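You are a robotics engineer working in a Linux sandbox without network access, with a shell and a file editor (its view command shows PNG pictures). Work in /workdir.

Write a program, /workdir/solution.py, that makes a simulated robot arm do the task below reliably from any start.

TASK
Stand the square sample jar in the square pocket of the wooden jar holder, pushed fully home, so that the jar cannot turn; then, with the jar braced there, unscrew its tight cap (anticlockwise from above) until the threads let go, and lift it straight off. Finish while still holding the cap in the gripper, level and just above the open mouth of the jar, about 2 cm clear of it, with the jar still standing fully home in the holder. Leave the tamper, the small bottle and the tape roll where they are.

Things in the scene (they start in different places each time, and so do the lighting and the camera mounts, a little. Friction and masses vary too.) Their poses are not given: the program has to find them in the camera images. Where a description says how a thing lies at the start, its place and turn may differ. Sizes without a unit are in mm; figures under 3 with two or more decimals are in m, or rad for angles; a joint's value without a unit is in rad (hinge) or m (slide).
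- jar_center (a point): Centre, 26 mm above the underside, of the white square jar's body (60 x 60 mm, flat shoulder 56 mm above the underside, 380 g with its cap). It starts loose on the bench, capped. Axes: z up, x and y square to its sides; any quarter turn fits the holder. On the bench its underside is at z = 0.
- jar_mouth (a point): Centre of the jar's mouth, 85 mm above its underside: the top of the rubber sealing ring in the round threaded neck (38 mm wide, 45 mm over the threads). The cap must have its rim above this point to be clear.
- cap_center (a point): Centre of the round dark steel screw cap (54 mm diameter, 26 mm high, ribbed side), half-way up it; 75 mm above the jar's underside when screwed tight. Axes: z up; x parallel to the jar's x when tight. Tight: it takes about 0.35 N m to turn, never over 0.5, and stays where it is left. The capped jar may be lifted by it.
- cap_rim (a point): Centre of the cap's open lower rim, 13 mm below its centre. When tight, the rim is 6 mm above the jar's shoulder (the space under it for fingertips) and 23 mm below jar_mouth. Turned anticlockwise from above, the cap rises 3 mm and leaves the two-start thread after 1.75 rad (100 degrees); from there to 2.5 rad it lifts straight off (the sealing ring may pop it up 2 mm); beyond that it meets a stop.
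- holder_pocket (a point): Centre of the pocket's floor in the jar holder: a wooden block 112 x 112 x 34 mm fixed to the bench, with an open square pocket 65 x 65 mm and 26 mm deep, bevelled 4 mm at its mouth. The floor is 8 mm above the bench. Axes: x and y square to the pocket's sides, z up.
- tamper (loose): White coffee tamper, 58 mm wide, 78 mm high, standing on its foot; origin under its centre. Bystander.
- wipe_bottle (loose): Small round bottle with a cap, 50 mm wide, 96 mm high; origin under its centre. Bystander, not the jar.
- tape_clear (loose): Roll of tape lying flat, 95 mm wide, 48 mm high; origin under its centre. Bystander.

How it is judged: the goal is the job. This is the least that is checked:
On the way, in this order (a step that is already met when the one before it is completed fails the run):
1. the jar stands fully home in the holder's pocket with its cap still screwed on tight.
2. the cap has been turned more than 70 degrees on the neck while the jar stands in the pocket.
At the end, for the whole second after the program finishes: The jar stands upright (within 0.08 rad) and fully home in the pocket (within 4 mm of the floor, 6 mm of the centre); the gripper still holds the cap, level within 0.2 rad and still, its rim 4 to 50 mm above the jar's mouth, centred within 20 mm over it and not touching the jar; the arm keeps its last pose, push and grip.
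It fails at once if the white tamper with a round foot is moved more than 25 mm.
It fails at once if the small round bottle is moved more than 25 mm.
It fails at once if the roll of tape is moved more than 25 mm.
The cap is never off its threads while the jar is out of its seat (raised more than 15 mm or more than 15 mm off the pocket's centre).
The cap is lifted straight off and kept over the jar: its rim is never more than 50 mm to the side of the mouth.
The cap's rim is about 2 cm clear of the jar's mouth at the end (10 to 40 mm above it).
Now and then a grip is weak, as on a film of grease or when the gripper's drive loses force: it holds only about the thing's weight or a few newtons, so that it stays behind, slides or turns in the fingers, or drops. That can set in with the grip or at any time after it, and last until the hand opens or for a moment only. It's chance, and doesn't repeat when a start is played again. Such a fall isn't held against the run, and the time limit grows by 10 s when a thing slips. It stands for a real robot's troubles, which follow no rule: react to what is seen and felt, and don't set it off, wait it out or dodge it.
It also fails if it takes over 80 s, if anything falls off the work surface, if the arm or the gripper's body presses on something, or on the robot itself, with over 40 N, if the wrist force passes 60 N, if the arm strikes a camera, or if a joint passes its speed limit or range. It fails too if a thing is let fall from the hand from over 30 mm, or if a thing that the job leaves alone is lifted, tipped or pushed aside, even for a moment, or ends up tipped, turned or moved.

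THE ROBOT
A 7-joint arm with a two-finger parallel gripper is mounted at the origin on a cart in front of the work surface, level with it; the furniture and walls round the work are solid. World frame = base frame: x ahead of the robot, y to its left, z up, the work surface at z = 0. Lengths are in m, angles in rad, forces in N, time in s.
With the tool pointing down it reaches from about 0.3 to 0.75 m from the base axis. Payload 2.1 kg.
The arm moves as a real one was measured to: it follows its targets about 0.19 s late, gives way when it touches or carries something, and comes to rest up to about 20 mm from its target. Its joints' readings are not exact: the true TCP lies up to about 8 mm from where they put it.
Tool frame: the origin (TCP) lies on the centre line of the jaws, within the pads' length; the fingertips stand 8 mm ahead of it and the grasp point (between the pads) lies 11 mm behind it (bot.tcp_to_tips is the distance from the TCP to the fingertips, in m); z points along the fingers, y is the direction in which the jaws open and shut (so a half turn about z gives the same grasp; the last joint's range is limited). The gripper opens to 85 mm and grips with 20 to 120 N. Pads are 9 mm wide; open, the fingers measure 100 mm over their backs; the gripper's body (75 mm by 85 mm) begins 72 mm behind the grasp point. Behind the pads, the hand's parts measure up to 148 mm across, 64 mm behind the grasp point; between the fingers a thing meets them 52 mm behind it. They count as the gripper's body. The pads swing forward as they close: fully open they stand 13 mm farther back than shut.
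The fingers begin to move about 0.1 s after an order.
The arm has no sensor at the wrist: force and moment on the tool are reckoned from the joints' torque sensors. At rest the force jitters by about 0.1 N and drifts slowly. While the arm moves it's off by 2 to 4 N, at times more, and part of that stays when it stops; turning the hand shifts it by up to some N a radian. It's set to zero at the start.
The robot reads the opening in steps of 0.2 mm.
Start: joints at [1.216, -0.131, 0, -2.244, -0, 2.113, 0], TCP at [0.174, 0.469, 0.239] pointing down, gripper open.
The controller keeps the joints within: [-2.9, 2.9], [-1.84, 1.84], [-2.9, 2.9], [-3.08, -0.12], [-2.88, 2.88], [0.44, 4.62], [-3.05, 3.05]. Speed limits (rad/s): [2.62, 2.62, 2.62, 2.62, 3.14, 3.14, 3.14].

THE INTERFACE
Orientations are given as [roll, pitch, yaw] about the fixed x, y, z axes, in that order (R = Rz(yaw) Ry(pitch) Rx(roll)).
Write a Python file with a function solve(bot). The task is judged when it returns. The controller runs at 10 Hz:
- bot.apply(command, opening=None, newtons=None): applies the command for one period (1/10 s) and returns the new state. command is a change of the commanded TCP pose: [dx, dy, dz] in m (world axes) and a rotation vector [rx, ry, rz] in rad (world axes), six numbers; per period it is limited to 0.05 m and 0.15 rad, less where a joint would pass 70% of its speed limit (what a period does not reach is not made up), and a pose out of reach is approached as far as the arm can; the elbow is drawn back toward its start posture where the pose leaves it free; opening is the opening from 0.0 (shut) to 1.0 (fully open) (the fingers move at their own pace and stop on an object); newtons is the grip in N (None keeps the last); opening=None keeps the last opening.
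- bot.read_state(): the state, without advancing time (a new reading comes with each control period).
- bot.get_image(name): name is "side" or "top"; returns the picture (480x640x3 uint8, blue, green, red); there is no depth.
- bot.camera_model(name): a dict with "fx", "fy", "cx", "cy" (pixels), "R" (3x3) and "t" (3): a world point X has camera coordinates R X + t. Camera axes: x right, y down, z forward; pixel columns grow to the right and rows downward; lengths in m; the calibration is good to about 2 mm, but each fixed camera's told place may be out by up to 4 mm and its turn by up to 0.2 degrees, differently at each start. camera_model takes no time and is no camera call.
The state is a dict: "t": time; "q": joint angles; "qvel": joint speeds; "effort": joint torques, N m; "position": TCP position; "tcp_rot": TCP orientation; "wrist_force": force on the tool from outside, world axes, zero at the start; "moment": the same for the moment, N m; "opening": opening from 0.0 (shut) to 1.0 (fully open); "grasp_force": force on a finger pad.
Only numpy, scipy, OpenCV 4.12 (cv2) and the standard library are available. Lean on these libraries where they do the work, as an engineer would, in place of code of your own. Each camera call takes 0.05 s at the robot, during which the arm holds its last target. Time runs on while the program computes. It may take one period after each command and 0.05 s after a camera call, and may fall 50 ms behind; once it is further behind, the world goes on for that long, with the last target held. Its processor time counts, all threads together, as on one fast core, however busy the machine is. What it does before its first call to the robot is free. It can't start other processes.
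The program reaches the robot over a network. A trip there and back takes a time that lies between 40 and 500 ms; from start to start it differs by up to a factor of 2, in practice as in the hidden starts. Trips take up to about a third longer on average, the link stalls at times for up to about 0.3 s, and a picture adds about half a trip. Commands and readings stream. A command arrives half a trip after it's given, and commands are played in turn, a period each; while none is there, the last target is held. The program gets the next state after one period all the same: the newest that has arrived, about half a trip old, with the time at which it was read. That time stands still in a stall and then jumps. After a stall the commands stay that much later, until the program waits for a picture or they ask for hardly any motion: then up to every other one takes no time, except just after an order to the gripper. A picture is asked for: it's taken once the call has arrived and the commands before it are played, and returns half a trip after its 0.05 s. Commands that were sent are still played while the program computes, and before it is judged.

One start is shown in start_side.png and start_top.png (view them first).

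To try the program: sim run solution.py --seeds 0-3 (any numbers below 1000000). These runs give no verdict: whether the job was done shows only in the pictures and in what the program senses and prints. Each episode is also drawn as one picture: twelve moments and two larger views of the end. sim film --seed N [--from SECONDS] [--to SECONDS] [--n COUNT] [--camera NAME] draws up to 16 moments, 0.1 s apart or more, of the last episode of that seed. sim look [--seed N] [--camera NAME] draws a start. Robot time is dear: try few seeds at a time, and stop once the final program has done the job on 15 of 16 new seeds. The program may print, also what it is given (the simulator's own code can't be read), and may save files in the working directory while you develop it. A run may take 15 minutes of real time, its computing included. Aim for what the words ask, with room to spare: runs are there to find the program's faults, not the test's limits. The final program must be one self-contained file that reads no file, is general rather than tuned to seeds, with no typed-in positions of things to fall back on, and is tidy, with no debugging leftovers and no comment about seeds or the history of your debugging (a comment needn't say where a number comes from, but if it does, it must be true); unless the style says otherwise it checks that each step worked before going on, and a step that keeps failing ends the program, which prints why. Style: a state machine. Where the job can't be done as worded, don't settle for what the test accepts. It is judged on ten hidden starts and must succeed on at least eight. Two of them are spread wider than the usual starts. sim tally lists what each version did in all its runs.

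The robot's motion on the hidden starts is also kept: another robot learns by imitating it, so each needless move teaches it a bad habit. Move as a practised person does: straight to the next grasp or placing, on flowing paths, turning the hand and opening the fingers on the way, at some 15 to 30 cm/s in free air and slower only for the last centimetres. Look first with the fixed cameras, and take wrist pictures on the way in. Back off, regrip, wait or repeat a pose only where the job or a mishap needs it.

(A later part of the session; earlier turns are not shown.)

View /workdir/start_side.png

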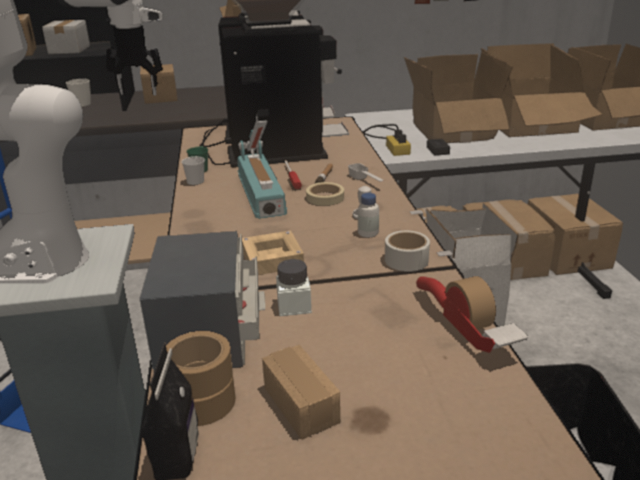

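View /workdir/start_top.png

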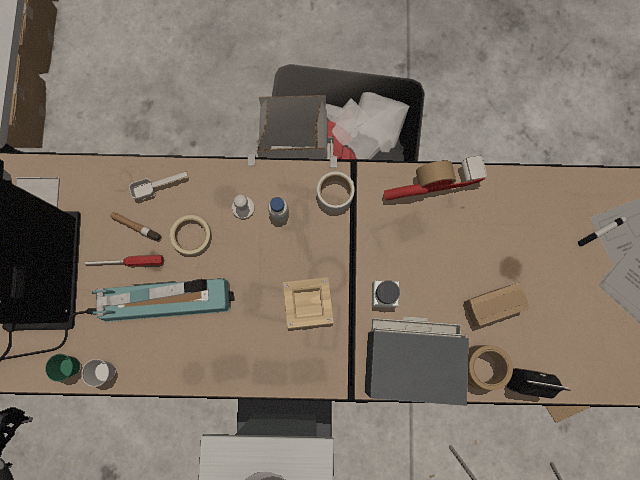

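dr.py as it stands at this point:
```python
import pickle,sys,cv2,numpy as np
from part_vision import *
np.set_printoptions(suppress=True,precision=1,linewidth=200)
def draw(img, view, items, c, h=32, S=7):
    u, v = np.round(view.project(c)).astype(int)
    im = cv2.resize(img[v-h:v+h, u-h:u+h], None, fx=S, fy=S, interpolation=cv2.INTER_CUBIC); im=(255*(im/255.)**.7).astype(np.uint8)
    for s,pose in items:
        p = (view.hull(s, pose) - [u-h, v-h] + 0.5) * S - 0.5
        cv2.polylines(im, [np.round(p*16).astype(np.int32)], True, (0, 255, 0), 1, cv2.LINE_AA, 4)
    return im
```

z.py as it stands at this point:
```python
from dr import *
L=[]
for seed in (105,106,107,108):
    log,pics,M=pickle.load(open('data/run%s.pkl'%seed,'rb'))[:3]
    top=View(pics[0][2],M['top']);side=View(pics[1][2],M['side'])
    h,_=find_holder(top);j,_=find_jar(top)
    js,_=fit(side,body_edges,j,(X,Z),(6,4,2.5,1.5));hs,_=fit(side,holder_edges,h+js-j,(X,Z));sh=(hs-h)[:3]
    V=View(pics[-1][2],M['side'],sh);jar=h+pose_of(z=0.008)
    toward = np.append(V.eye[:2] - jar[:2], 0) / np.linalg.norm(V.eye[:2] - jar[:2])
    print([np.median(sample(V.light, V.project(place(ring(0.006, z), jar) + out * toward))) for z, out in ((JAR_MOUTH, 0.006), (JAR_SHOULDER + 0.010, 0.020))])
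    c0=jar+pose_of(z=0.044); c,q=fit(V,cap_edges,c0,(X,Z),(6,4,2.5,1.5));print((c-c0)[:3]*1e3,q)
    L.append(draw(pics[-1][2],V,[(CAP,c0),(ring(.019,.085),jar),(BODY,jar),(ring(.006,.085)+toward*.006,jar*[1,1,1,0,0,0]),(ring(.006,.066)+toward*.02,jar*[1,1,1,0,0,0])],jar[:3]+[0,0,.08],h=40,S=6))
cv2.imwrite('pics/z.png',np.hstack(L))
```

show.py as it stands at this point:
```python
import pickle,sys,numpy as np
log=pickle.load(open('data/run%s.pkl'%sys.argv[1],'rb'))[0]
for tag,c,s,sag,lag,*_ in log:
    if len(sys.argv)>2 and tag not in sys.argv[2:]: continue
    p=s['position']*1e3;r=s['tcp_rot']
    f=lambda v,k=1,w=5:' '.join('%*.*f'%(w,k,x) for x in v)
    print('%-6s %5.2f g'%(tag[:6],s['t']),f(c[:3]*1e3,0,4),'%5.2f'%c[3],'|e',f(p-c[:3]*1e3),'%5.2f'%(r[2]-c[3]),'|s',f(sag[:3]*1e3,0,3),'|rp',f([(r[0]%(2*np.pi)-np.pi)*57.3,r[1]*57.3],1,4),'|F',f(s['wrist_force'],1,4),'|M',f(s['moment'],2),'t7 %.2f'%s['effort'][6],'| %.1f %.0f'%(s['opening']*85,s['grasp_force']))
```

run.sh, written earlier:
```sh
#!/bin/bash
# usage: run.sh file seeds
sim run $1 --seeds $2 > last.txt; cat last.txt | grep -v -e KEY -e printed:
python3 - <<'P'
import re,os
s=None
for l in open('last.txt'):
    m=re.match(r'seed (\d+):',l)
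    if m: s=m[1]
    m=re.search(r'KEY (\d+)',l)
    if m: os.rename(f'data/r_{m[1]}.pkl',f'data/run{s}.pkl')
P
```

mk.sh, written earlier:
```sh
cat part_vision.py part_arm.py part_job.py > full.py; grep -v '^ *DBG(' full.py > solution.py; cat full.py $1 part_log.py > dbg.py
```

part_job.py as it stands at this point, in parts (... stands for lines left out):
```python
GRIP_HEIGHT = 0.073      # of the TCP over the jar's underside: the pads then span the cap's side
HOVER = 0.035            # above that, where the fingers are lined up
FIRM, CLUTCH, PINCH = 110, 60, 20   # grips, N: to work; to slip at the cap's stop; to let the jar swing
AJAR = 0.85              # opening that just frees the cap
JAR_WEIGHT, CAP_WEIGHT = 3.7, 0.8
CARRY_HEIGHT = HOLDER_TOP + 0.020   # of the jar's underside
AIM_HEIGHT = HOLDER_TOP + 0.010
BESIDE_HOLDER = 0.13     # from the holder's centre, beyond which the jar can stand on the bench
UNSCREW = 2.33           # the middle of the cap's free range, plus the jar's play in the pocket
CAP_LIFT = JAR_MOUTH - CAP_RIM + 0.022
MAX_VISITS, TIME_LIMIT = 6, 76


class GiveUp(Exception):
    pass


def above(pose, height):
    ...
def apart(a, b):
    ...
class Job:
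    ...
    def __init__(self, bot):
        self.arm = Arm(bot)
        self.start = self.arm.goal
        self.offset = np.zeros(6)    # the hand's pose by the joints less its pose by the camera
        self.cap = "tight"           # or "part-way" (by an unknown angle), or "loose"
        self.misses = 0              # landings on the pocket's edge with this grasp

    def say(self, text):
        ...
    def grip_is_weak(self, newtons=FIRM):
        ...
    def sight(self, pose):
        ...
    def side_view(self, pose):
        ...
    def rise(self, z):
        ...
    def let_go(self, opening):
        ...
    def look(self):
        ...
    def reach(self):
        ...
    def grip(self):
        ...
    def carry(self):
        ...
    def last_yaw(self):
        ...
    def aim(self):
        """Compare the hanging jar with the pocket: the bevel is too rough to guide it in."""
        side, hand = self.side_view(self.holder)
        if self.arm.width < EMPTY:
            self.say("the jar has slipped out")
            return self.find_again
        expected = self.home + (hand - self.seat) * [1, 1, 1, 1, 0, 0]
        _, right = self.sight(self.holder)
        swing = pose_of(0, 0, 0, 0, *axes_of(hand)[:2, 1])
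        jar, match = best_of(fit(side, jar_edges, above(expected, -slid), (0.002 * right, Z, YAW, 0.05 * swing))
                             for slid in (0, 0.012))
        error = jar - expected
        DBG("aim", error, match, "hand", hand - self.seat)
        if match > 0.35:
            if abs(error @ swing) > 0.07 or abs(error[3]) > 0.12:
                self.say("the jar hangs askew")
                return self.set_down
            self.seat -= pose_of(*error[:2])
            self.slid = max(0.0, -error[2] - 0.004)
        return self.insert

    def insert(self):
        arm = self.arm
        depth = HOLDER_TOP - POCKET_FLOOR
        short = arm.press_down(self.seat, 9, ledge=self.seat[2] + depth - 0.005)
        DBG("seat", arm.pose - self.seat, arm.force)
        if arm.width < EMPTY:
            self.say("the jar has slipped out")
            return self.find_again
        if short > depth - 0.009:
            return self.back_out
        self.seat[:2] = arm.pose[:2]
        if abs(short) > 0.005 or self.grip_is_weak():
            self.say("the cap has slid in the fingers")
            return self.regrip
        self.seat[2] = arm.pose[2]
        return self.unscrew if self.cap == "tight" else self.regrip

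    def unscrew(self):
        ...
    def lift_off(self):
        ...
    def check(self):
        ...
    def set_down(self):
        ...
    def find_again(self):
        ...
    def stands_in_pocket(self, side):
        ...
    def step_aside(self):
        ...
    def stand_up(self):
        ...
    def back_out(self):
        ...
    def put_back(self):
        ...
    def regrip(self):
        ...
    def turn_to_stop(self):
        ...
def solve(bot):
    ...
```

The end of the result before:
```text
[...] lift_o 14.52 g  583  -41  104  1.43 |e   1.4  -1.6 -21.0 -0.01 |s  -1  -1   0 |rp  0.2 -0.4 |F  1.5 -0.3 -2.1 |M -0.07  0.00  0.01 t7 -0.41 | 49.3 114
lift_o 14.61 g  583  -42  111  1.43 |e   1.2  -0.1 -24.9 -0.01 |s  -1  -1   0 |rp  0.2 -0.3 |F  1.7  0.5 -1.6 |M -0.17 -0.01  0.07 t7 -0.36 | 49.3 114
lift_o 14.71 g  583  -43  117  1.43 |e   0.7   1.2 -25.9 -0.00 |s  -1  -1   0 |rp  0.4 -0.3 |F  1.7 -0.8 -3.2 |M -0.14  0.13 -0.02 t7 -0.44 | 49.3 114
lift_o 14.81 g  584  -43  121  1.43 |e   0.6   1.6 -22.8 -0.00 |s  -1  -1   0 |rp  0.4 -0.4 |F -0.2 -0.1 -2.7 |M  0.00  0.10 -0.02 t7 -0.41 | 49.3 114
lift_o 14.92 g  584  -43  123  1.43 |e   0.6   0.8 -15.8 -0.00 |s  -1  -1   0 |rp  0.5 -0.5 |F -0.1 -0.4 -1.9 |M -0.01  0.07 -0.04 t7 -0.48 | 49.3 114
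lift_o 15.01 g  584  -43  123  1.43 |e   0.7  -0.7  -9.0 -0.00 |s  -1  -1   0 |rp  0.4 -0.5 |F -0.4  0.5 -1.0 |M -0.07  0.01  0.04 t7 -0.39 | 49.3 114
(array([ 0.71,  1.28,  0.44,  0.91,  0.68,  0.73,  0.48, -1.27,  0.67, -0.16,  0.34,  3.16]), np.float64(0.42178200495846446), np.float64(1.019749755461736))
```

```bash
cd /workdir; python3 - <<'E'
s=open('part_job.py').read()
def rep(a,b):
    global s
    assert s.count(a)==1,a
    s=s.replace(a,b)
rep("self.offset = np.zeros(6)    # the hand's pose by the joints less its pose by the camera","self.offset = USUAL_OFFSET.copy()   # the hand's pose by the joints less its pose by the camera")
rep("MAX_VISITS, TIME","USUAL_OFFSET = pose_of(y=-0.005, z=0.002)   # mean calibration error along the side camera's line of sight\nMAX_VISITS, TIME")
rep("if abs(short) > 0.005 or","if not -0.0065 < short < 0.004 or")
rep("            self.slid = max(0.0, -error[2] - 0.004)\n","")
open('part_job.py','w').write(s)
E
sh mk.sh; ./run.sh dbg.py 9-16 | grep -v drawn
```

```text
seed 9: ran (16.68 s, 0.12 s of it while the program computed)
  peaks (forces smoothed over 0.04 s; joint_speed as a share of its limit): {'wrist_N': 9.64, 'joint_speed': 0.41}
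           finger [ 5.9 -1.2 -0.3] 0.37552887 [-0.3 -0.4  0.  -0.8  0.   0. ]
           grip [0.3 2.8 0.  0.7 0.  0. ] 0.9333 along -0.0028 across 0.0004 z 0.0728 w 0.0494 off [-6.4 -6.5  2.3  0.   0.   0. ]
           aim [-1.3  0.1 -2.7 -1.6  0.   0. ] 0.7222 hand [-3.1  1.4 41.1  0.4 -0.4  0.3]
           seat [-0.3  0.2 -1.3 -0.  -0.   0.2] [-4266.7 -1841.4  7716.4]
           rise 0.0023 0.0024
           end [ 0.5 -5.8 46.3] 0.0200 0.7083 True
     15.3 s  the cap is off, over the open mouth
seed 10: ran (20.17 s, 0.11 s of it while the program computed)
  peaks (forces smoothed over 0.04 s; joint_speed as a share of its limit): {'wrist_N': 14.58, 'joint_speed': 0.41}
           finger [0.4 0.1 0.3] 0.2668454 [ 0.1 -0.4  0.  -1.5  0.   0. ]
           grip [0.1 1.8 0.  0.2 0.  0. ] 0.9153 along -0.0028 across -0.0007 z 0.0740 w 0.0496 off [-0.7 -7.9  1.7  0.   0.   0. ]
           aim [-0.5  0.  -1.6 -1.2  0.   0.3] 0.7593 hand [-1.2  2.4 39.8  0.3 -0.4  0.3]
           seat [ 1.1 -1.5 24.5  0.1 -0.3 -0.4] [-1293.6  -274.1  2071.3]
      9.8 s  the jar has landed on the pocket's edge
           aim [ 0.3 -0.  -4.3 -1.6  0.   0.1] 0.7593 hand [ 0.5 -0.9 36.4 -0.1 -0.1  0.1]
           seat [ 1.3  0.2 24.5  0.  -0.  -0.3] [-1132.9  1372.1  4798.3]
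     12.1 s  the jar has landed on the pocket's edge
           aim [-0.1  0.  -0.1 -0.7 -0.  -0.3] 0.8148 hand [ 0.3  0.9 38.1 -0.1  0.1  0.1]
           seat [-1.6  0.1 -2.4 -0.1 -0.   0.1] [-1943.   2748.2 10692.7]
           rise 0.0033 0.0034
           end [ 3.  -6.1 46.3] 0.0201 0.5208 True
     18.8 s  the cap is off, over the open mouth
seed 11: ran (23.0 s, 0.11 s of it while the program computed)
  peaks (forces smoothed over 0.04 s; joint_speed as a share of its limit): {'wrist_N': 9.75, 'joint_speed': 0.4}
           finger [-4.8  0.5 -0. ] 0.4462977 [0. 0. 0. 1. 0. 0.]
           grip [ 0.7 -0.   0.   0.2  0.   0. ] 0.9000 along 0.0000 across -0.0011 z 0.0715 w 0.0496 off [ 4.8 -5.5  2.   0.   0.   0. ]
           aim [-2.7  0.4 -1.7 -1.  -0.3 -0.2] 0.6239 hand [-1.   2.3 40.1  0.2 -0.5  0.1]
           seat [ 1.3 -0.6 24.5  0.1 -0.2 -0.2] [-506.7 1073.4 2994.4]
     12.0 s  the jar has landed on the pocket's edge
           aim [-0.1  0.  -4.6 -1.2  0.1  0.1] 0.6147 hand [ 2.2 -1.5 36.6 -0.2 -0.1 -0. ]
           seat [ 2.9 -0.6 25.7 -0.  -0.  -0.5] [-2228.2  2635.3  4989.7]
     14.8 s  the jar has landed on the pocket's edge
           aim [ 0.4 -0.1 -0.5 -0.6 -1.  -0.6] 0.6481 hand [-0.4  0.9 36.5  0.   0.2  0.1]
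           seat [-0.8  0.9 -0.5  0.1 -0.   0.2] [ 714.1 1120.4 5415.2]
           rise 0.0021 0.0021
           end [ 0.3 -4.7 46.7] 0.0248 0.8125 True
     21.6 s  the cap is off, over the open mouth
seed 12: ran (17.22 s, 0.11 s of it while the program computed)
  peaks (forces smoothed over 0.04 s; joint_speed as a share of its limit): {'wrist_N': 12.2, 'joint_speed': 0.4}
           finger [0.8 0.1 0.3] 0.6388628 [-0.1 -1.   0.  -0.3  0.   0. ]
           grip [ 0.4  3.6  0.  -0.4  0.   0. ] 0.7000 along -0.0047 across 0.0003 z 0.0724 w 0.0496 off [-1.2 -9.8  1.7  0.   0.   0. ]
           aim [-1.5  0.2 -2.4  2.2 -0.1  0.9] 0.7570 hand [-1.1  1.9 41.4  0.1 -0.2 -0. ]
           seat [-1.   0.5 -2.   0.3 -0.1  0.2] [-3150.1  1610.4 11463.8]
           rise 0.0027 0.0028
           end [ 2.2 -2.3 45. ] 0.0196 0.5833 True
     15.8 s  the cap is off, over the open mouth
seed 13: ran (35.93 s, 0.17 s of it while the program computed)
  peaks (forces smoothed over 0.04 s; joint_speed as a share of its limit): {'wrist_N': 13.76, 'joint_speed': 0.4}
           finger [1.7 0.5 1.3] 0.6019512 [-0.2 -0.6  0.  -3.   0.   0. ]
           grip [-0.   0.4  0.   0.1  0.   0. ] 0.9167 along -0.0005 across -0.0004 z 0.0721 w 0.0493 off [-1.7 -5.9  0.7  0.   0.   0. ]
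           aim [-0.4  0.1 -2.4 -1.   0.1  0.7] 0.8056 hand [-1.   1.  36.   0.1 -0.3  0.2]
           seat [ 2.5 -0.4 24.9  0.  -0.  -0.3] [2118.2 2574.7 5259.4]
     10.7 s  the jar has landed on the pocket's edge
           aim [ 0.5 -0.1 -4.3 -1.   0.   0.4] 0.7963 hand [ 0.  -1.5 35.8 -0.2  0.  -0. ]
           seat [ 0.8  0.7 25.4  0.1  0.1 -0.3] [1689.2 2482.8 3858. ]
     13.3 s  the jar has landed on the pocket's edge
           aim [-0.3  0.  -1.4 -0.6  0.1  0.8] 0.7778 hand [ 0.9  0.7 36.6 -0.   0.2  0. ]
           seat [ 0.3  0.2 25.2 -0.   0.  -0.1] [1323.5 3250.  3568.3]
     15.8 s  the jar has landed on the pocket's edge
           pocket? [7.8 0.  1.5 0.  0.  0. ] 0.3958
           again [ 555.  -167.5    0.    71.8    0.     0. ] 0.6944
           finger [0.  0.2 0.3] 0.6996501 [ 0.  -0.2  0.   0.2  0.   0. ]
           grip [ 0.7 -2.5  0.  -0.4  0.   0. ] 0.8167 along 0.0034 across -0.0009 z 0.0735 w 0.0489 off [-1.4 -2.7  0.4  0.   0.   0. ]
           aim [-0.3  0.  -0.6  1.7  0.   0.9] 0.8037 hand [-1.9  1.7 35.  -0.  -0.2  0.3]
           seat [ 1.8 -2.9 25.1 -0.1 -0.1 -0.2] [ 425.6 2915.7 8596.5]
     28.3 s  the jar has landed on the pocket's edge
           aim [ 0.  -0.  -2.9  1.4  0.   1. ] 0.8037 hand [-0.  -0.7 33.8 -0.  -0.2  0. ]
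           seat [-1.4  0.5 -1.   0.   0.1  0.2] [ 1448.4  2420.  12734. ]
           rise 0.0031 0.0031
           end [ 4.2 -3.7 45.4] 0.0208 0.6667 True
     34.5 s  the cap is off, over the open mouth
seed 14: ran (17.14 s, 0.11 s of it while the program computed)
  peaks (forces smoothed over 0.04 s; joint_speed as a share of its limit): {'wrist_N': 14.07, 'joint_speed': 0.4}
           finger [-1.4  1.8  3.1] 0.5719675 [ 0.4 -0.1  0.  -2.   0.   0. ]
           grip [0.3 2.  0.  0.  0.  0. ] 0.8305 along -0.0034 across -0.0004 z 0.0723 w 0.0493 off [  1.1 -10.2  -1.1   0.    0.    0. ]
           aim [-2.9  0.4 -3.4  6.  -0.2  0.4] 0.6697 hand [-1.2  1.5 36.   0.3 -0.1  0.5]
           seat [-0.9 -0.6 -0.7  0.2 -0.2  0.3] [-1176.7  1040.6  9353.7]
           rise 0.0025 0.0027
           end [ 4.  -2.6 45.7] 0.0222 0.6667 True
     15.7 s  the cap is off, over the open mouth
seed 15: ran (15.35 s, 0.11 s of it while the program computed)
  peaks (forces smoothed over 0.04 s; joint_speed as a share of its limit): {'wrist_N': 14.23, 'joint_speed': 0.4}
           finger [-0.7  0.9  1.6] 0.64974606 [ 0.2 -0.1  0.  -1.2  0.   0. ]
           grip [-0.3  0.6  0.   0.2  0.   0. ] 0.8644 along -0.0018 across -0.0006 z 0.0733 w 0.0489 off [ 0.6 -7.6  0.4  0.   0.   0. ]
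           aim [-1.   0.1 -3.1 -0.3  0.1  0.3] 0.6574 hand [-4.1  2.9 38.9  0.3 -0.6  0.4]
           seat [-1.2 -1.  -1.1  0.  -0.2  0.4] [-2695.1   298.3 12874.3]
           rise 0.0029 0.0029
           end [ 3.4 -4.5 46.6] 0.0203 0.5625 True
     14.0 s  the cap is off, over the open mouth
seed 16: ran (21.48 s, 0.12 s of it while the program computed)
  peaks (forces smoothed over 0.04 s; joint_speed as a share of its limit): {'wrist_N': 11.63, 'joint_speed': 0.41}
           finger [-1.  -0.6 -1.6] 0.6732193 [-1.2 -0.7  0.   1.1  0.   0. ]
      7.1 s  weak grip; gripping again
      8.5 s  weak grip; gripping again
           grip [ 0.4 -2.4  0.  -0.3  0.   0. ] 0.7667 along 0.0022 across 0.0003 z 0.0757 w 0.0494 off [ 1.4 -2.2  3.6  0.   0.   0. ]
           aim [-1.6  0.1 -1.5  0.3  0.6  0.6] 0.8224 hand [-1.1  0.2 41.   0.2 -0.5  0.1]
           seat [ 1.3  0.  22.9  0.  -0.  -0.3] [-3157.5  2776.6  2564.8]
     13.7 s  the jar has landed on the pocket's edge
           aim [-0.1  0.   0.3  0.6  0.1  0.1] 0.8224 hand [ 2.6  0.2 37.7 -0.1  0.2 -0.1]
           seat [-1.8  0.7 -3.1  0.   0.   0.3] [-3775.2  3084.4  9514.6]
           rise 0.0024 0.0025
           end [ 0.3 -6.2 44.9] 0.0183 0.5833 True
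     20.1 s  the cap is off, over the open mouth
8 run
```

```bash
cd /workdir; cat > z.py <<'E'
from dr import *
import itertools
for seed in (0,1,3,9,10,11,12,13,14,15,16):
    log,pics,M=pickle.load(open('data/run%s.pkl'%seed,'rb'))[:3]
    G=[list(g) for k,g in itertools.groupby(log,key=lambda l:l[0]) if k=='insert']
    zf=G[-1][-1][2]['position'][2]
    for g in G:
        L=[l for l in g if 0.015<l[2]['position'][2]-zf<0.033][:11]
        print(seed,'h ',np.array([l[2]['position'][2]-zf for l in L])*1e3,'Fz',np.array([l[2]['wrist_force'][2] for l in L]))
        print('   ex',np.array([l[2]['position'][0]-l[1][0] for l in L])*1e3,'ey',np.array([l[2]['position'][1]-l[1][1] for l in L])*1e3)
E
python3 z.py; python3 show.py 13 insert | head -20
```

```text
0 h  [27.8 23.5 20.7 18.6 17.1 15. ] Fz [-3.4 -2.4 -2.7 -2.5 -2.8 -2.3]
   ex [ 0.4 -0.2 -0.2 -0.1  0.   0.6] ey [0.7 0.3 0.2 0.2 0.2 0.2]
1 h  [30.1 24.2 20.3 18.  16.7 16.  15.3] Fz [-2.8 -4.5 -4.5 -3.2 -3.5 -3.7 -3.1]
   ex [ 0.2  0.3 -0.1 -0.5 -0.6 -0.6 -0.5] ey [ 1.   0.2 -0.3 -0.3 -0.2 -0.   0.1]
3 h  [29.7 23.8 20.3 18.4 17.4 16.7 15.7] Fz [-6.4 -6.3 -5.5 -5.2 -5.4 -5.4 -5.8]
   ex [-1.6 -1.5 -1.7 -1.9 -1.7 -1.6 -1.2] ey [1.8 1.5 1.  0.4 0.  0.  0. ]
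9 h  [31.2 26.1 20.8 18.7 17.6 16.3] Fz [-4.7 -6.2 -6.1 -5.5 -4.9 -5.1]
   ex [-1.5 -1.3 -1.1 -1.1 -0.9 -0.8] ey [0.4 0.  0.1 0.4 0.5 0.4]
10 h  [30.6 26.6 26.8 26.9 26.9 26.9 26.9 26.9] Fz [-2.6  4.6  2.4  2.2  2.1  2.   2.1  2.1]
   ex [-0.8  0.1  0.9  1.1  1.1  1.1  1.1  1.1] ey [-1.3 -1.2 -1.4 -1.5 -1.5 -1.5 -1.5 -1.5]
10 h  [32.9 27.1 26.9 26.9 26.9 26.9 26.9 26.9 26.9] Fz [-3.5  6.2  4.3  5.2  4.8  5.   4.9  4.9  4.8]
   ex [-0.2 -0.2  1.2  1.3  1.3  1.3  1.3  1.3  1.3] ey [-0.1  0.1  0.4  0.2  0.3  0.2  0.2  0.2  0.2]
10 h  [30.6 25.6 20.9 17.1] Fz [-3.  -3.6 -3.5 -4.3]
   ex [-0.5 -0.6 -0.7 -0.9] ey [0.1 0.  0.  0. ]
11 h  [32.8 29.1 25.3 25.3 25.3 25.1 25.  25.  25.  25. ] Fz [-1.7 -2.4  3.8  2.5  2.3  2.7  2.9  3.1  3.1  3. ]
   ex [-2.7 -1.9 -0.4  0.9  1.   1.2  1.2  1.3  1.3  1.3] ey [ 0.2 -0.9 -1.3 -1.2 -1.1 -0.9 -0.7 -0.6 -0.6 -0.6]
11 h  [31.5 25.8 26.5 26.4 26.3 26.2 26.1 26.1 26.2 26.1 26.1] Fz [-4.   6.8 -0.4  1.   2.   3.6  4.6  4.8  4.7  4.8  5. ]
   ex [1.6 1.4 3.  3.  2.9 2.9 2.9 2.9 2.9 2.9 2.9] ey [-0.4 -0.4 -0.6 -0.7 -0.6 -0.6 -0.6 -0.6 -0.6 -0.6 -0.6]
11 h  [31.7 25.7 21.3 18.6 17.5 16.4 15.4] Fz [-0.9 -3.  -2.6 -2.7 -2.5 -2.7 -2.8]
   ex [-0.8 -1.1 -0.7 -0.7 -0.8 -0.7 -0.6] ey [1.2 1.2 1.  1.1 1.1 1.1 1. ]
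12 h  [28.6 25.1 22.  18.3 16.3 15.4] Fz [-3.  -3.1 -3.9 -3.1 -2.7 -1.8]
   ex [-0.3  1.1  1.   0.8  0.6  0.3] ey [-0.1 -0.6 -0.7 -0.6 -0.4 -0.3]
13 h  [32.  28.5 25.5 25.5 25.3 25.  24.8 24.8 24.8 24.8 24.8] Fz [-2.9 -1.9  4.2  5.   6.   5.5  5.1  5.4  5.3  5.4  5.3]
   ex [0.8 1.3 2.2 2.2 2.3 2.4 2.4 2.5 2.5 2.5 2.5] ey [-0.2 -1.4 -1.9 -1.8 -1.4 -0.8 -0.4 -0.3 -0.4 -0.4 -0.3]
13 h  [31.5 27.2 25.5 25.4 25.4 25.3 25.4 25.4 25.3 25.3] Fz [-3.1 -3.4  1.5  2.4  3.2  3.6  3.8  3.8  3.6  3.9]
   ex [-1.3 -0.7  0.8  0.8  0.8  0.8  0.8  0.8  0.8  0.8] ey [-0.9 -0.8  0.6  0.7  0.7  0.7  0.7  0.7  0.7  0.7]
13 h  [32.6 27.  25.1 25.1 25.1 25.1 25.1 25.1 25.2] Fz [-3.8 -3.   3.6  3.7  3.9  4.   3.7  3.7  3.6]
   ex [-0.2 -0.3  0.3  0.3  0.3  0.3  0.3  0.3  0.3] ey [1.  1.  0.2 0.2 0.3 0.2 0.2 0.2 0.2]
13 h  [31.7 28.8 26.7 26.6 26.3 26.1 26.1 26.1 26.1] Fz [-1.5 -1.8  3.8  6.7  8.1  8.3  8.5  8.5  8.6]
   ex [0.3 0.8 1.8 1.9 1.9 1.8 1.8 1.8 1.8] ey [ 0.3 -0.4 -2.2 -2.2 -2.5 -3.  -3.  -2.9 -2.9]
13 h  [32.  27.1 21.  16.1] Fz [-3.  -3.2 -4.5 -4.1]
   ex [-1.  -0.5 -0.3 -0.3] ey [-0.3 -0.2 -0.   0.2]
14 h  [33.  28.8 24.7 19.4 16.3] Fz [-3.4 -4.1 -4.5 -3.4 -4.3]
   ex [-1.8 -0.7 -0.3  0.  -0.1] ey [ 0.2 -0.2 -0.6 -1.1 -1.4]
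15 h  [29.5 26.3 25.6 20.7 16.1] Fz [-2.2  6.1 -0.6 -2.4 -2.7]
   ex [0.2 1.3 1.4 0.8 0.4] ey [-1.8 -1.7 -1.4 -1.4 -1.4]
16 h  [30.6 26.  26.1 26.1 26.  26.  26.  26.  26. ] Fz [-2.2  5.8  0.4  2.   2.   2.4  2.5  2.6  2.6]
   ex [0.1 0.3 1.2 1.3 1.2 1.2 1.3 1.3 1.3] ey [-0.5 -0.5  0.1 -0.1 -0.1  0.   0.   0.   0. ]
16 h  [30.7 24.7 21.2 19.3 17.6 16.9 15.5] Fz [-4.  -4.3 -2.2 -2.2 -2.4 -2.1 -2.2]
   ex [ 0.4 -0.1 -0.7 -0.9 -0.7 -0.4  0. ] ey [0.3 0.3 0.4 0.4 0.3 0.3 0.2]
insert  9.19 g  594  -32  113 -0.07 |e  -0.6   0.7   2.5  0.00 |s  -2   2   1 |rp -0.3  0.2 |F  3.5  2.4 -3.1 |M  0.04  0.09 -0.38 t7 0.07 | 49.3 115
insert  9.30 g  594  -32  109 -0.07 |e  -0.2   0.7   6.8  0.00 |s  -2   2   1 |rp -0.3  0.2 |F  3.5  2.0 -3.6 |M  0.05  0.04 -0.32 t7 0.14 | 49.3 115
insert  9.40 g  594  -32  105 -0.07 |e   0.0   0.7  11.0  0.00 |s  -2   2   1 |rp -0.3  0.1 |F  3.3  2.2 -3.7 |M  0.06 -0.02 -0.34 t7 0.01 | 49.3 115
insert  9.49 g  594  -32  101 -0.07 |e   0.2   0.6  14.5  0.00 |s  -2   2   1 |rp -0.3  0.1 |F  3.0  2.3 -3.3 |M  0.07  0.05 -0.33 t7 -0.32 | 49.3 115
insert  9.60 g  594  -32   97 -0.07 |e   0.8  -0.2  16.1 -0.00 |s  -1   2   1 |rp -0.3  0.0 |F  3.7  2.3 -2.9 |M  0.07  0.06 -0.36 t7 -0.82 | 49.3 115
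insert  9.69 g  594  -32   94 -0.07 |e   1.3  -1.4  15.6 -0.00 |s  -2   2   1 |rp -0.3  0.0 |F  4.6  1.7 -1.9 |M  0.07  0.22 -0.29 t7 -0.75 | 49.3 115
insert  9.79 g  594  -32   94 -0.07 |e   2.2  -1.9  12.6  0.00 |s  -2   1   1 |rp -0.3 -0.1 |F  2.6  2.7  4.2 |M  0.14  0.81 -0.28 t7 -0.68 | 49.3 116
insert  9.89 g  594  -32   94 -0.07 |e   2.2  -1.8  12.5  0.00 |s  -1   0   1 |rp -0.2 -0.1 |F  2.5  2.7  5.0 |M  0.11  0.85 -0.32 t7 -0.75 | 49.3 115
insert 10.00 g  594  -32   94 -0.07 |e   2.3  -1.4  12.3  0.00 |s  -1   0   1 |rp -0.2 -0.1 |F  2.3  2.9  6.0 |M  0.20  0.90 -0.29 t7 -0.68 | 49.3 116
insert 10.10 g  594  -32   94 -0.07 |e   2.4  -0.8  12.1  0.00 |s  -1   0   1 |rp -0.2 -0.2 |F  2.3  2.6  5.5 |M  0.07  0.79 -0.27 t7 -0.68 | 49.3 116
insert 10.19 g  594  -32   94 -0.07 |e   2.4  -0.4  11.9  0.00 |s  -1   0   1 |rp -0.1 -0.2 |F  2.2  2.3  5.1 |M -0.05  0.70 -0.28 t7 -0.74 | 49.3 116
insert 10.29 g  594  -32   94 -0.07 |e   2.5  -0.3  11.9  0.00 |s  -1   0   1 |rp -0.0 -0.3 |F  2.1  2.6  5.4 |M  0.01  0.74 -0.29 t7 -0.72 | 49.3 116
insert 10.40 g  594  -32   94 -0.07 |e   2.5  -0.4  11.9  0.00 |s  -1   0   1 |rp  0.0 -0.3 |F  2.1  2.7  5.3 |M -0.01  0.74 -0.29 t7 -0.80 | 49.3 116
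insert 10.50 g  594  -32   94 -0.07 |e   2.5  -0.4  11.9  0.00 |s  -1   0   1 |rp  0.0 -0.3 |F  2.0  2.6  5.4 |M -0.02  0.74 -0.29 t7 -0.73 | 49.3 116
insert 10.59 g  594  -32   94 -0.07 |e   2.5  -0.3  11.9  0.00 |s  -1   0   1 |rp  0.0 -0.3 |F  2.1  2.6  5.3 |M -0.03  0.74 -0.28 t7 -0.72 | 49.3 116
insert 10.69 g  594  -32   94 -0.07 |e   2.5  -0.4  11.9  0.00 |s  -1   0   1 |rp  0.0 -0.3 |F  2.1  2.6  5.3 |M -0.02  0.74 -0.29 t7 -0.73 | 49.3 116
insert 11.94 g  593  -35  113 -0.07 |e   0.6  -1.2   3.8 -0.00 |s  -1  -0  -0 |rp  0.0 -0.0 |F  2.6  2.0 -4.3 |M  0.04 -0.08 -0.32 t7 -0.80 | 49.3 115
insert 12.03 g  593  -35  109 -0.07 |e   0.6  -1.2   7.8 -0.00 |s  -1  -0  -0 |rp  0.0 -0.0 |F  2.7  2.0 -4.5 |M  0.04 -0.09 -0.31 t7 -0.78 | 49.3 115
insert 12.13 g  593  -35  105 -0.07 |e   0.6  -1.2  11.8 -0.00 |s  -1  -0  -0 |rp  0.0 -0.0 |F  2.7  1.9 -4.6 |M  0.03 -0.10 -0.30 t7 -0.69 | 49.3 115
insert 12.23 g  593  -35  101 -0.07 |e   0.5  -1.2  15.7 -0.00 |s  -1  -0  -0 |rp  0.0 -0.0 |F  2.9  2.0 -4.1 |M  0.03 -0.13 -0.32 t7 -0.73 | 49.3 115
```

```bash
cd /workdir; cat > z.py <<'E'
from dr import *
import itertools
np.set_printoptions(precision=2)
for seed in (10,11,13,16):
    log,pics,M=pickle.load(open('data/run%s.pkl'%seed,'rb'))[:3]
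    G=[list(g) for k,g in itertools.groupby(log,key=lambda l:l[0]) if k=='insert']
    for g in G:
        w=np.array([np.r_[l[2]['wrist_force'],l[2]['moment']] for l in g])
        free=w[:5].mean(0);d=w[-4:].mean(0)-free
        print(seed,'goal',g[-1][1][:2]*1e3,'yaw %.2f'%g[-1][1][3],'dF',d[:3],'dM',d[3:],'r(h=.22) x %.0f y %.0f'%(-(d[4]+.22*d[0])/d[2]*1e3,(d[3]-.22*d[1])/d[2]*1e3),' r(h=.36) x %.0f y %.0f'%(-(d[4]+.36*d[0])/d[2]*1e3,(d[3]-.36*d[1])/d[2]*1e3), 'n',len(g))
E
python3 z.py; python3 show.py 10 carry insert | sed -n 10,28p;  python3 show.py 15 carry insert | sed -n 12,30p
```

```text
10 goal [ 504.74 -121.08] yaw -0.06 dF [-1.5  -1.55  3.41] dM [ 0.53 -0.02  0.16] r(h=.22) x 103 y 256  r(h=.36) x 165 y 320 n 13
10 goal [ 504.23 -124.05] yaw -0.06 dF [-1.2   0.63  9.39] dM [-0.08  0.7   0.05] r(h=.22) x -47 y -24  r(h=.36) x -29 y -33 n 14
10 goal [ 504.78 -118.08] yaw -0.06 dF [-2.76  1.72 13.74] dM [ 0.41  0.5  -0.1 ] r(h=.22) x 8 y 2  r(h=.36) x 36 y -15 n 17
11 goal [594.74 -70.75] yaw -1.02 dF [-0.4  -1.25  5.1 ] dM [-0.01  0.47 -0.08] r(h=.22) x -75 y 52  r(h=.36) x -64 y 87 n 15
11 goal [594.38 -73.73] yaw -1.02 dF [-2.09  0.02  9.41] dM [ 0.    0.32 -0.01] r(h=.22) x 15 y -0  r(h=.36) x 46 y -1 n 17
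11 goal [594.81 -67.73] yaw -1.02 dF [0.1  0.37 4.24] dM [0.03 0.26 0.06] r(h=.22) x -66 y -12  r(h=.36) x -69 y -25 n 18
13 goal [594.32 -32.12] yaw -0.07 dF [-1.31  0.39  8.62] dM [-0.08  0.69  0.05] r(h=.22) x -47 y -19  r(h=.36) x -26 y -26 n 16
13 goal [593.44 -35.04] yaw -0.07 dF [-1.05  0.28  8.  ] dM [ 0.    0.65 -0.01] r(h=.22) x -52 y -8  r(h=.36) x -34 y -12 n 15
13 goal [594.48 -29.12] yaw -0.07 dF [-2.26  1.73  8.59] dM [ 0.1   0.7  -0.27] r(h=.22) x -24 y -33  r(h=.36) x 13 y -61 n 14
13 goal [594.02 -28.86] yaw -0.03 dF [-2.29 -0.75 10.75] dM [-0.01  1.01 -0.  ] r(h=.22) x -47 y 14  r(h=.36) x -17 y 24 n 13
13 goal [593.62 -31.83] yaw -0.03 dF [-3.83 -0.03 17.56] dM [-0.08  1.11 -0.03] r(h=.22) x -15 y -4  r(h=.36) x 15 y -4 n 17
16 goal [553.33 -99.34] yaw -0.79 dF [ 0.77 -0.22  4.69] dM [-0.17 -0.06  0.06] r(h=.22) x -23 y -25  r(h=.36) x -46 y -19 n 15
16 goal [553.73 -96.37] yaw -0.79 dF [-0.42  0.22 14.17] dM [0.2  0.19 0.05] r(h=.22) x -7 y 11  r(h=.36) x -3 y 9 n 19
carry   7.62 g  505 -144  130 -0.06 |e   9.2 -76.7   0.1 -0.01 |s   0   2  -0 |rp -0.1  0.2 |F -0.9 -0.7 -3.7 |M -0.03 -0.36 -0.24 t7 0.13 | 49.6 115
carry   7.73 g  505 -131  129 -0.06 |e   9.6 -64.0   5.4 -0.01 |s   0   2  -0 |rp -0.1  0.2 |F  1.9 -0.8 -2.3 |M -0.05  0.13  0.27 t7 0.71 | 49.6 115
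carry   7.83 g  504 -124  127 -0.06 |e   7.4 -45.4   7.5 -0.01 |s   0   2  -0 |rp  0.0  0.6 |F  0.7  0.8 -4.5 |M  0.19 -0.13  0.03 t7 0.48 | 49.6 115
carry   7.92 g  504 -122  124 -0.06 |e   5.1 -27.5   9.2 -0.00 |s   0   2  -0 |rp -0.1  0.8 |F -0.2  1.5 -3.0 |M  0.06  0.06 -0.08 t7 0.27 | 49.6 115
carry   8.03 g  504 -121  121 -0.06 |e   3.9 -10.7  10.0  0.00 |s   0   2  -0 |rp -0.3  0.6 |F  0.1  1.4 -3.2 |M  0.15 -0.00  0.00 t7 0.39 | 49.6 115
carry   8.13 g  504 -121  120 -0.06 |e   2.3  -1.5   9.4  0.00 |s   0   2  -0 |rp -0.3  0.5 |F -0.2  2.2 -3.6 |M  0.08 -0.02 -0.13 t7 0.30 | 49.6 115
carry   8.23 g  504 -121  120 -0.06 |e   0.8   1.8   7.4  0.00 |s   0   2   0 |rp -0.3  0.4 |F  0.0  1.8 -2.8 |M -0.09  0.09 -0.12 t7 0.29 | 49.6 115
insert  8.63 g  505 -121  116 -0.06 |e  -2.2   1.4   7.0  0.00 |s   0   2   0 |rp -0.4  0.2 |F  0.4  1.5 -1.4 |M -0.42  0.30 -0.12 t7 -0.05 | 49.6 115
insert  8.73 g  505 -121  112 -0.06 |e  -2.2   1.1  11.0  0.00 |s   0   2   1 |rp -0.4  0.2 |F  0.5  1.7 -1.5 |M -0.42  0.28 -0.16 t7 -0.12 | 49.6 115
insert  8.83 g  505 -121  108 -0.06 |e  -2.1   1.0  15.0  0.00 |s   0   2   1 |rp -0.4  0.1 |F  0.1  1.7 -1.6 |M -0.38  0.24 -0.18 t7 -0.36 | 49.6 115
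insert  8.93 g  505 -121  104 -0.06 |e  -1.6   0.3  17.6  0.00 |s   0   1   0 |rp -0.4  0.0 |F -0.0  1.1 -0.9 |M -0.39  0.29 -0.12 t7 -0.68 | 49.6 115
insert  9.03 g  505 -121  101 -0.06 |e  -1.0  -0.7  16.2  0.00 |s   0   1   0 |rp -0.4 -0.1 |F  0.8  0.4 -1.3 |M -0.29  0.31  0.05 t7 -0.36 | 49.6 115
insert  9.13 g  505 -121   98 -0.06 |e  -0.8  -1.3  14.5  0.00 |s   0   0   0 |rp -0.4 -0.0 |F  0.6 -0.9 -2.6 |M -0.04  0.18  0.18 t7 -0.21 | 49.6 115
insert  9.23 g  505 -121   97 -0.06 |e   0.1  -1.2  11.2  0.00 |s  -0  -0   0 |rp -0.4 -0.2 |F -1.2 -0.3  4.6 |M  0.17  0.51  0.10 t7 -0.21 | 49.6 116
insert  9.33 g  505 -121   97 -0.06 |e   0.9  -1.4  11.5  0.00 |s  -0   0   0 |rp -0.4 -0.3 |F -1.2 -0.8  2.4 |M  0.15  0.36  0.09 t7 -0.26 | 49.6 116
insert  9.43 g  505 -121   97 -0.06 |e   1.1  -1.5  11.5  0.00 |s  -0   0   0 |rp -0.4 -0.4 |F -1.3 -0.5  2.2 |M  0.14  0.36  0.08 t7 -0.31 | 49.6 116
insert  9.53 g  505 -121   97 -0.06 |e   1.1  -1.5  11.5  0.00 |s  -0   0   0 |rp -0.4 -0.4 |F -1.1 -0.5  2.1 |M  0.15  0.29  0.09 t7 -0.34 | 49.6 116
insert  9.63 g  505 -121   97 -0.06 |e   1.1  -1.5  11.5  0.00 |s  -0   0   0 |rp -0.3 -0.4 |F -1.0 -0.1  2.0 |M  0.18  0.23  0.05 t7 -0.36 | 49.6 116
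insert  9.73 g  505 -121   97 -0.06 |e   1.1  -1.5  11.5  0.00 |s  -0   0   0 |rp -0.3 -0.4 |F -1.2 -0.2  2.1 |M  0.15  0.27  0.04 t7 -0.33 | 49.6 116
carry   7.85 g  573 -135  127 -0.40 |e -31.5 -78.5   5.9  0.19 |s   0   2  -0 |rp -0.2  0.0 |F  1.2 -4.3 -0.4 |M  0.56 -0.27 -0.55 t7 -0.12 | 48.9 114
carry   7.95 g  576 -130  124 -0.41 |e -24.6 -58.3   8.2  0.15 |s   0   2  -0 |rp -0.2 -0.0 |F -1.2 -2.5 -3.5 |M  0.49 -0.40 -0.30 t7 0.22 | 48.9 114
carry   8.04 g  577 -127  122 -0.42 |e -18.5 -38.0  10.9  0.12 |s   0   2  -0 |rp -0.2  0.0 |F -0.9 -1.2 -2.6 |M  0.53 -0.49 -0.26 t7 0.11 | 48.9 114
carry   8.15 g  577 -127  119 -0.42 |e -12.9 -17.1  13.1  0.07 |s   0   2  -0 |rp -0.2  0.0 |F -0.4 -1.3 -1.7 |M  0.67 -0.54 -0.38 t7 -0.05 | 48.9 114
carry   8.25 g  577 -127  118 -0.42 |e  -9.9  -4.3  14.0  0.04 |s   0   2  -0 |rp -0.3  0.0 |F -0.0 -0.9 -0.7 |M  0.60 -0.64 -0.31 t7 0.04 | 48.9 114
carry   8.35 g  577 -127  118 -0.42 |e  -8.9   2.1  12.7  0.02 |s   0   2  -0 |rp -0.4  0.1 |F -0.1 -0.8 -1.6 |M  0.53 -0.34 -0.30 t7 0.08 | 48.9 114
insert  8.85 g  578 -127  114 -0.42 |e  -1.9   0.3   2.6  0.00 |s   0   2  -0 |rp -0.8  0.1 |F -0.6 -1.3 -2.1 |M  0.26 -0.51 -0.15 t7 0.28 | 48.9 114
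insert  8.95 g  578 -127  110 -0.42 |e  -1.4  -0.2   6.8  0.00 |s  -0   2  -1 |rp -0.7  0.1 |F -0.8 -1.1 -2.3 |M  0.25 -0.45 -0.14 t7 0.20 | 48.9 114
insert  9.05 g  578 -127  106 -0.42 |e  -1.1  -0.4  11.1  0.00 |s  -1   2  -1 |rp -0.7  0.1 |F -0.6 -1.1 -1.7 |M  0.28 -0.51 -0.16 t7 -0.05 | 48.9 114
insert  9.16 g  578 -127  102 -0.42 |e  -0.9  -0.6  14.3  0.00 |s  -1   2  -1 |rp -0.7  0.0 |F -0.1 -1.3 -1.3 |M  0.32 -0.45 -0.20 t7 -0.38 | 48.9 114
insert  9.25 g  578 -127   98 -0.42 |e  -0.4  -1.2  16.1  0.00 |s  -1   1  -1 |rp -0.6  0.0 |F -0.3 -1.5 -0.8 |M  0.33 -0.50 -0.23 t7 -0.65 | 48.9 114
insert  9.35 g  578 -127   95 -0.42 |e   0.2  -1.8  15.4  0.00 |s  -1   1  -1 |rp -0.6 -0.0 |F -0.4 -1.5 -2.2 |M  0.29 -0.39 -0.19 t7 -0.69 | 48.9 114
insert  9.45 g  578 -127   95 -0.42 |e   1.3  -1.7  12.2  0.00 |s  -2   1  -1 |rp -0.5 -0.1 |F -2.6 -1.3  6.1 |M  0.29 -0.06 -0.30 t7 -0.73 | 48.9 115
insert  9.54 g  578 -127   95 -0.42 |e   1.4  -1.4  11.5  0.00 |s  -2  -0  -1 |rp -0.4 -0.2 |F -0.6 -1.6 -0.6 |M  0.34 -0.45 -0.23 t7 -0.70 | 48.9 115
insert  9.65 g  578 -127   95 -0.42 |e   0.8  -1.4   6.6  0.00 |s  -2  -0  -1 |rp -0.3 -0.1 |F -1.6 -1.2 -2.4 |M  0.26 -0.48 -0.14 t7 -0.56 | 48.9 115
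insert  9.75 g  578 -127   89 -0.42 |e   0.4  -1.4   8.0  0.00 |s  -2  -0  -1 |rp -0.3  0.0 |F -1.9 -1.9 -2.7 |M  0.32 -0.55 -0.21 t7 -0.46 | 48.9 115
insert  9.85 g  578 -127   83 -0.42 |e   0.1  -1.5  11.2  0.00 |s  -2  -0  -1 |rp -0.4  0.1 |F -1.9 -1.6 -2.7 |M  0.28 -0.58 -0.18 t7 -0.29 | 48.9 115
insert  9.94 g  578 -127   80 -0.42 |e   0.1  -1.4  13.5  0.00 |s  -2  -0  -1 |rp -0.4  0.2 |F -1.8 -1.5 -2.5 |M  0.28 -0.50 -0.17 t7 -0.22 | 48.9 115
insert 10.04 g  578 -127   80 -0.42 |e   0.5  -1.6  12.5  0.00 |s  -2  -0  -1 |rp -0.4  0.1 |F -1.9 -1.3 -0.7 |M  0.28 -0.74 -0.14 t7 -0.19 | 48.9 115
```

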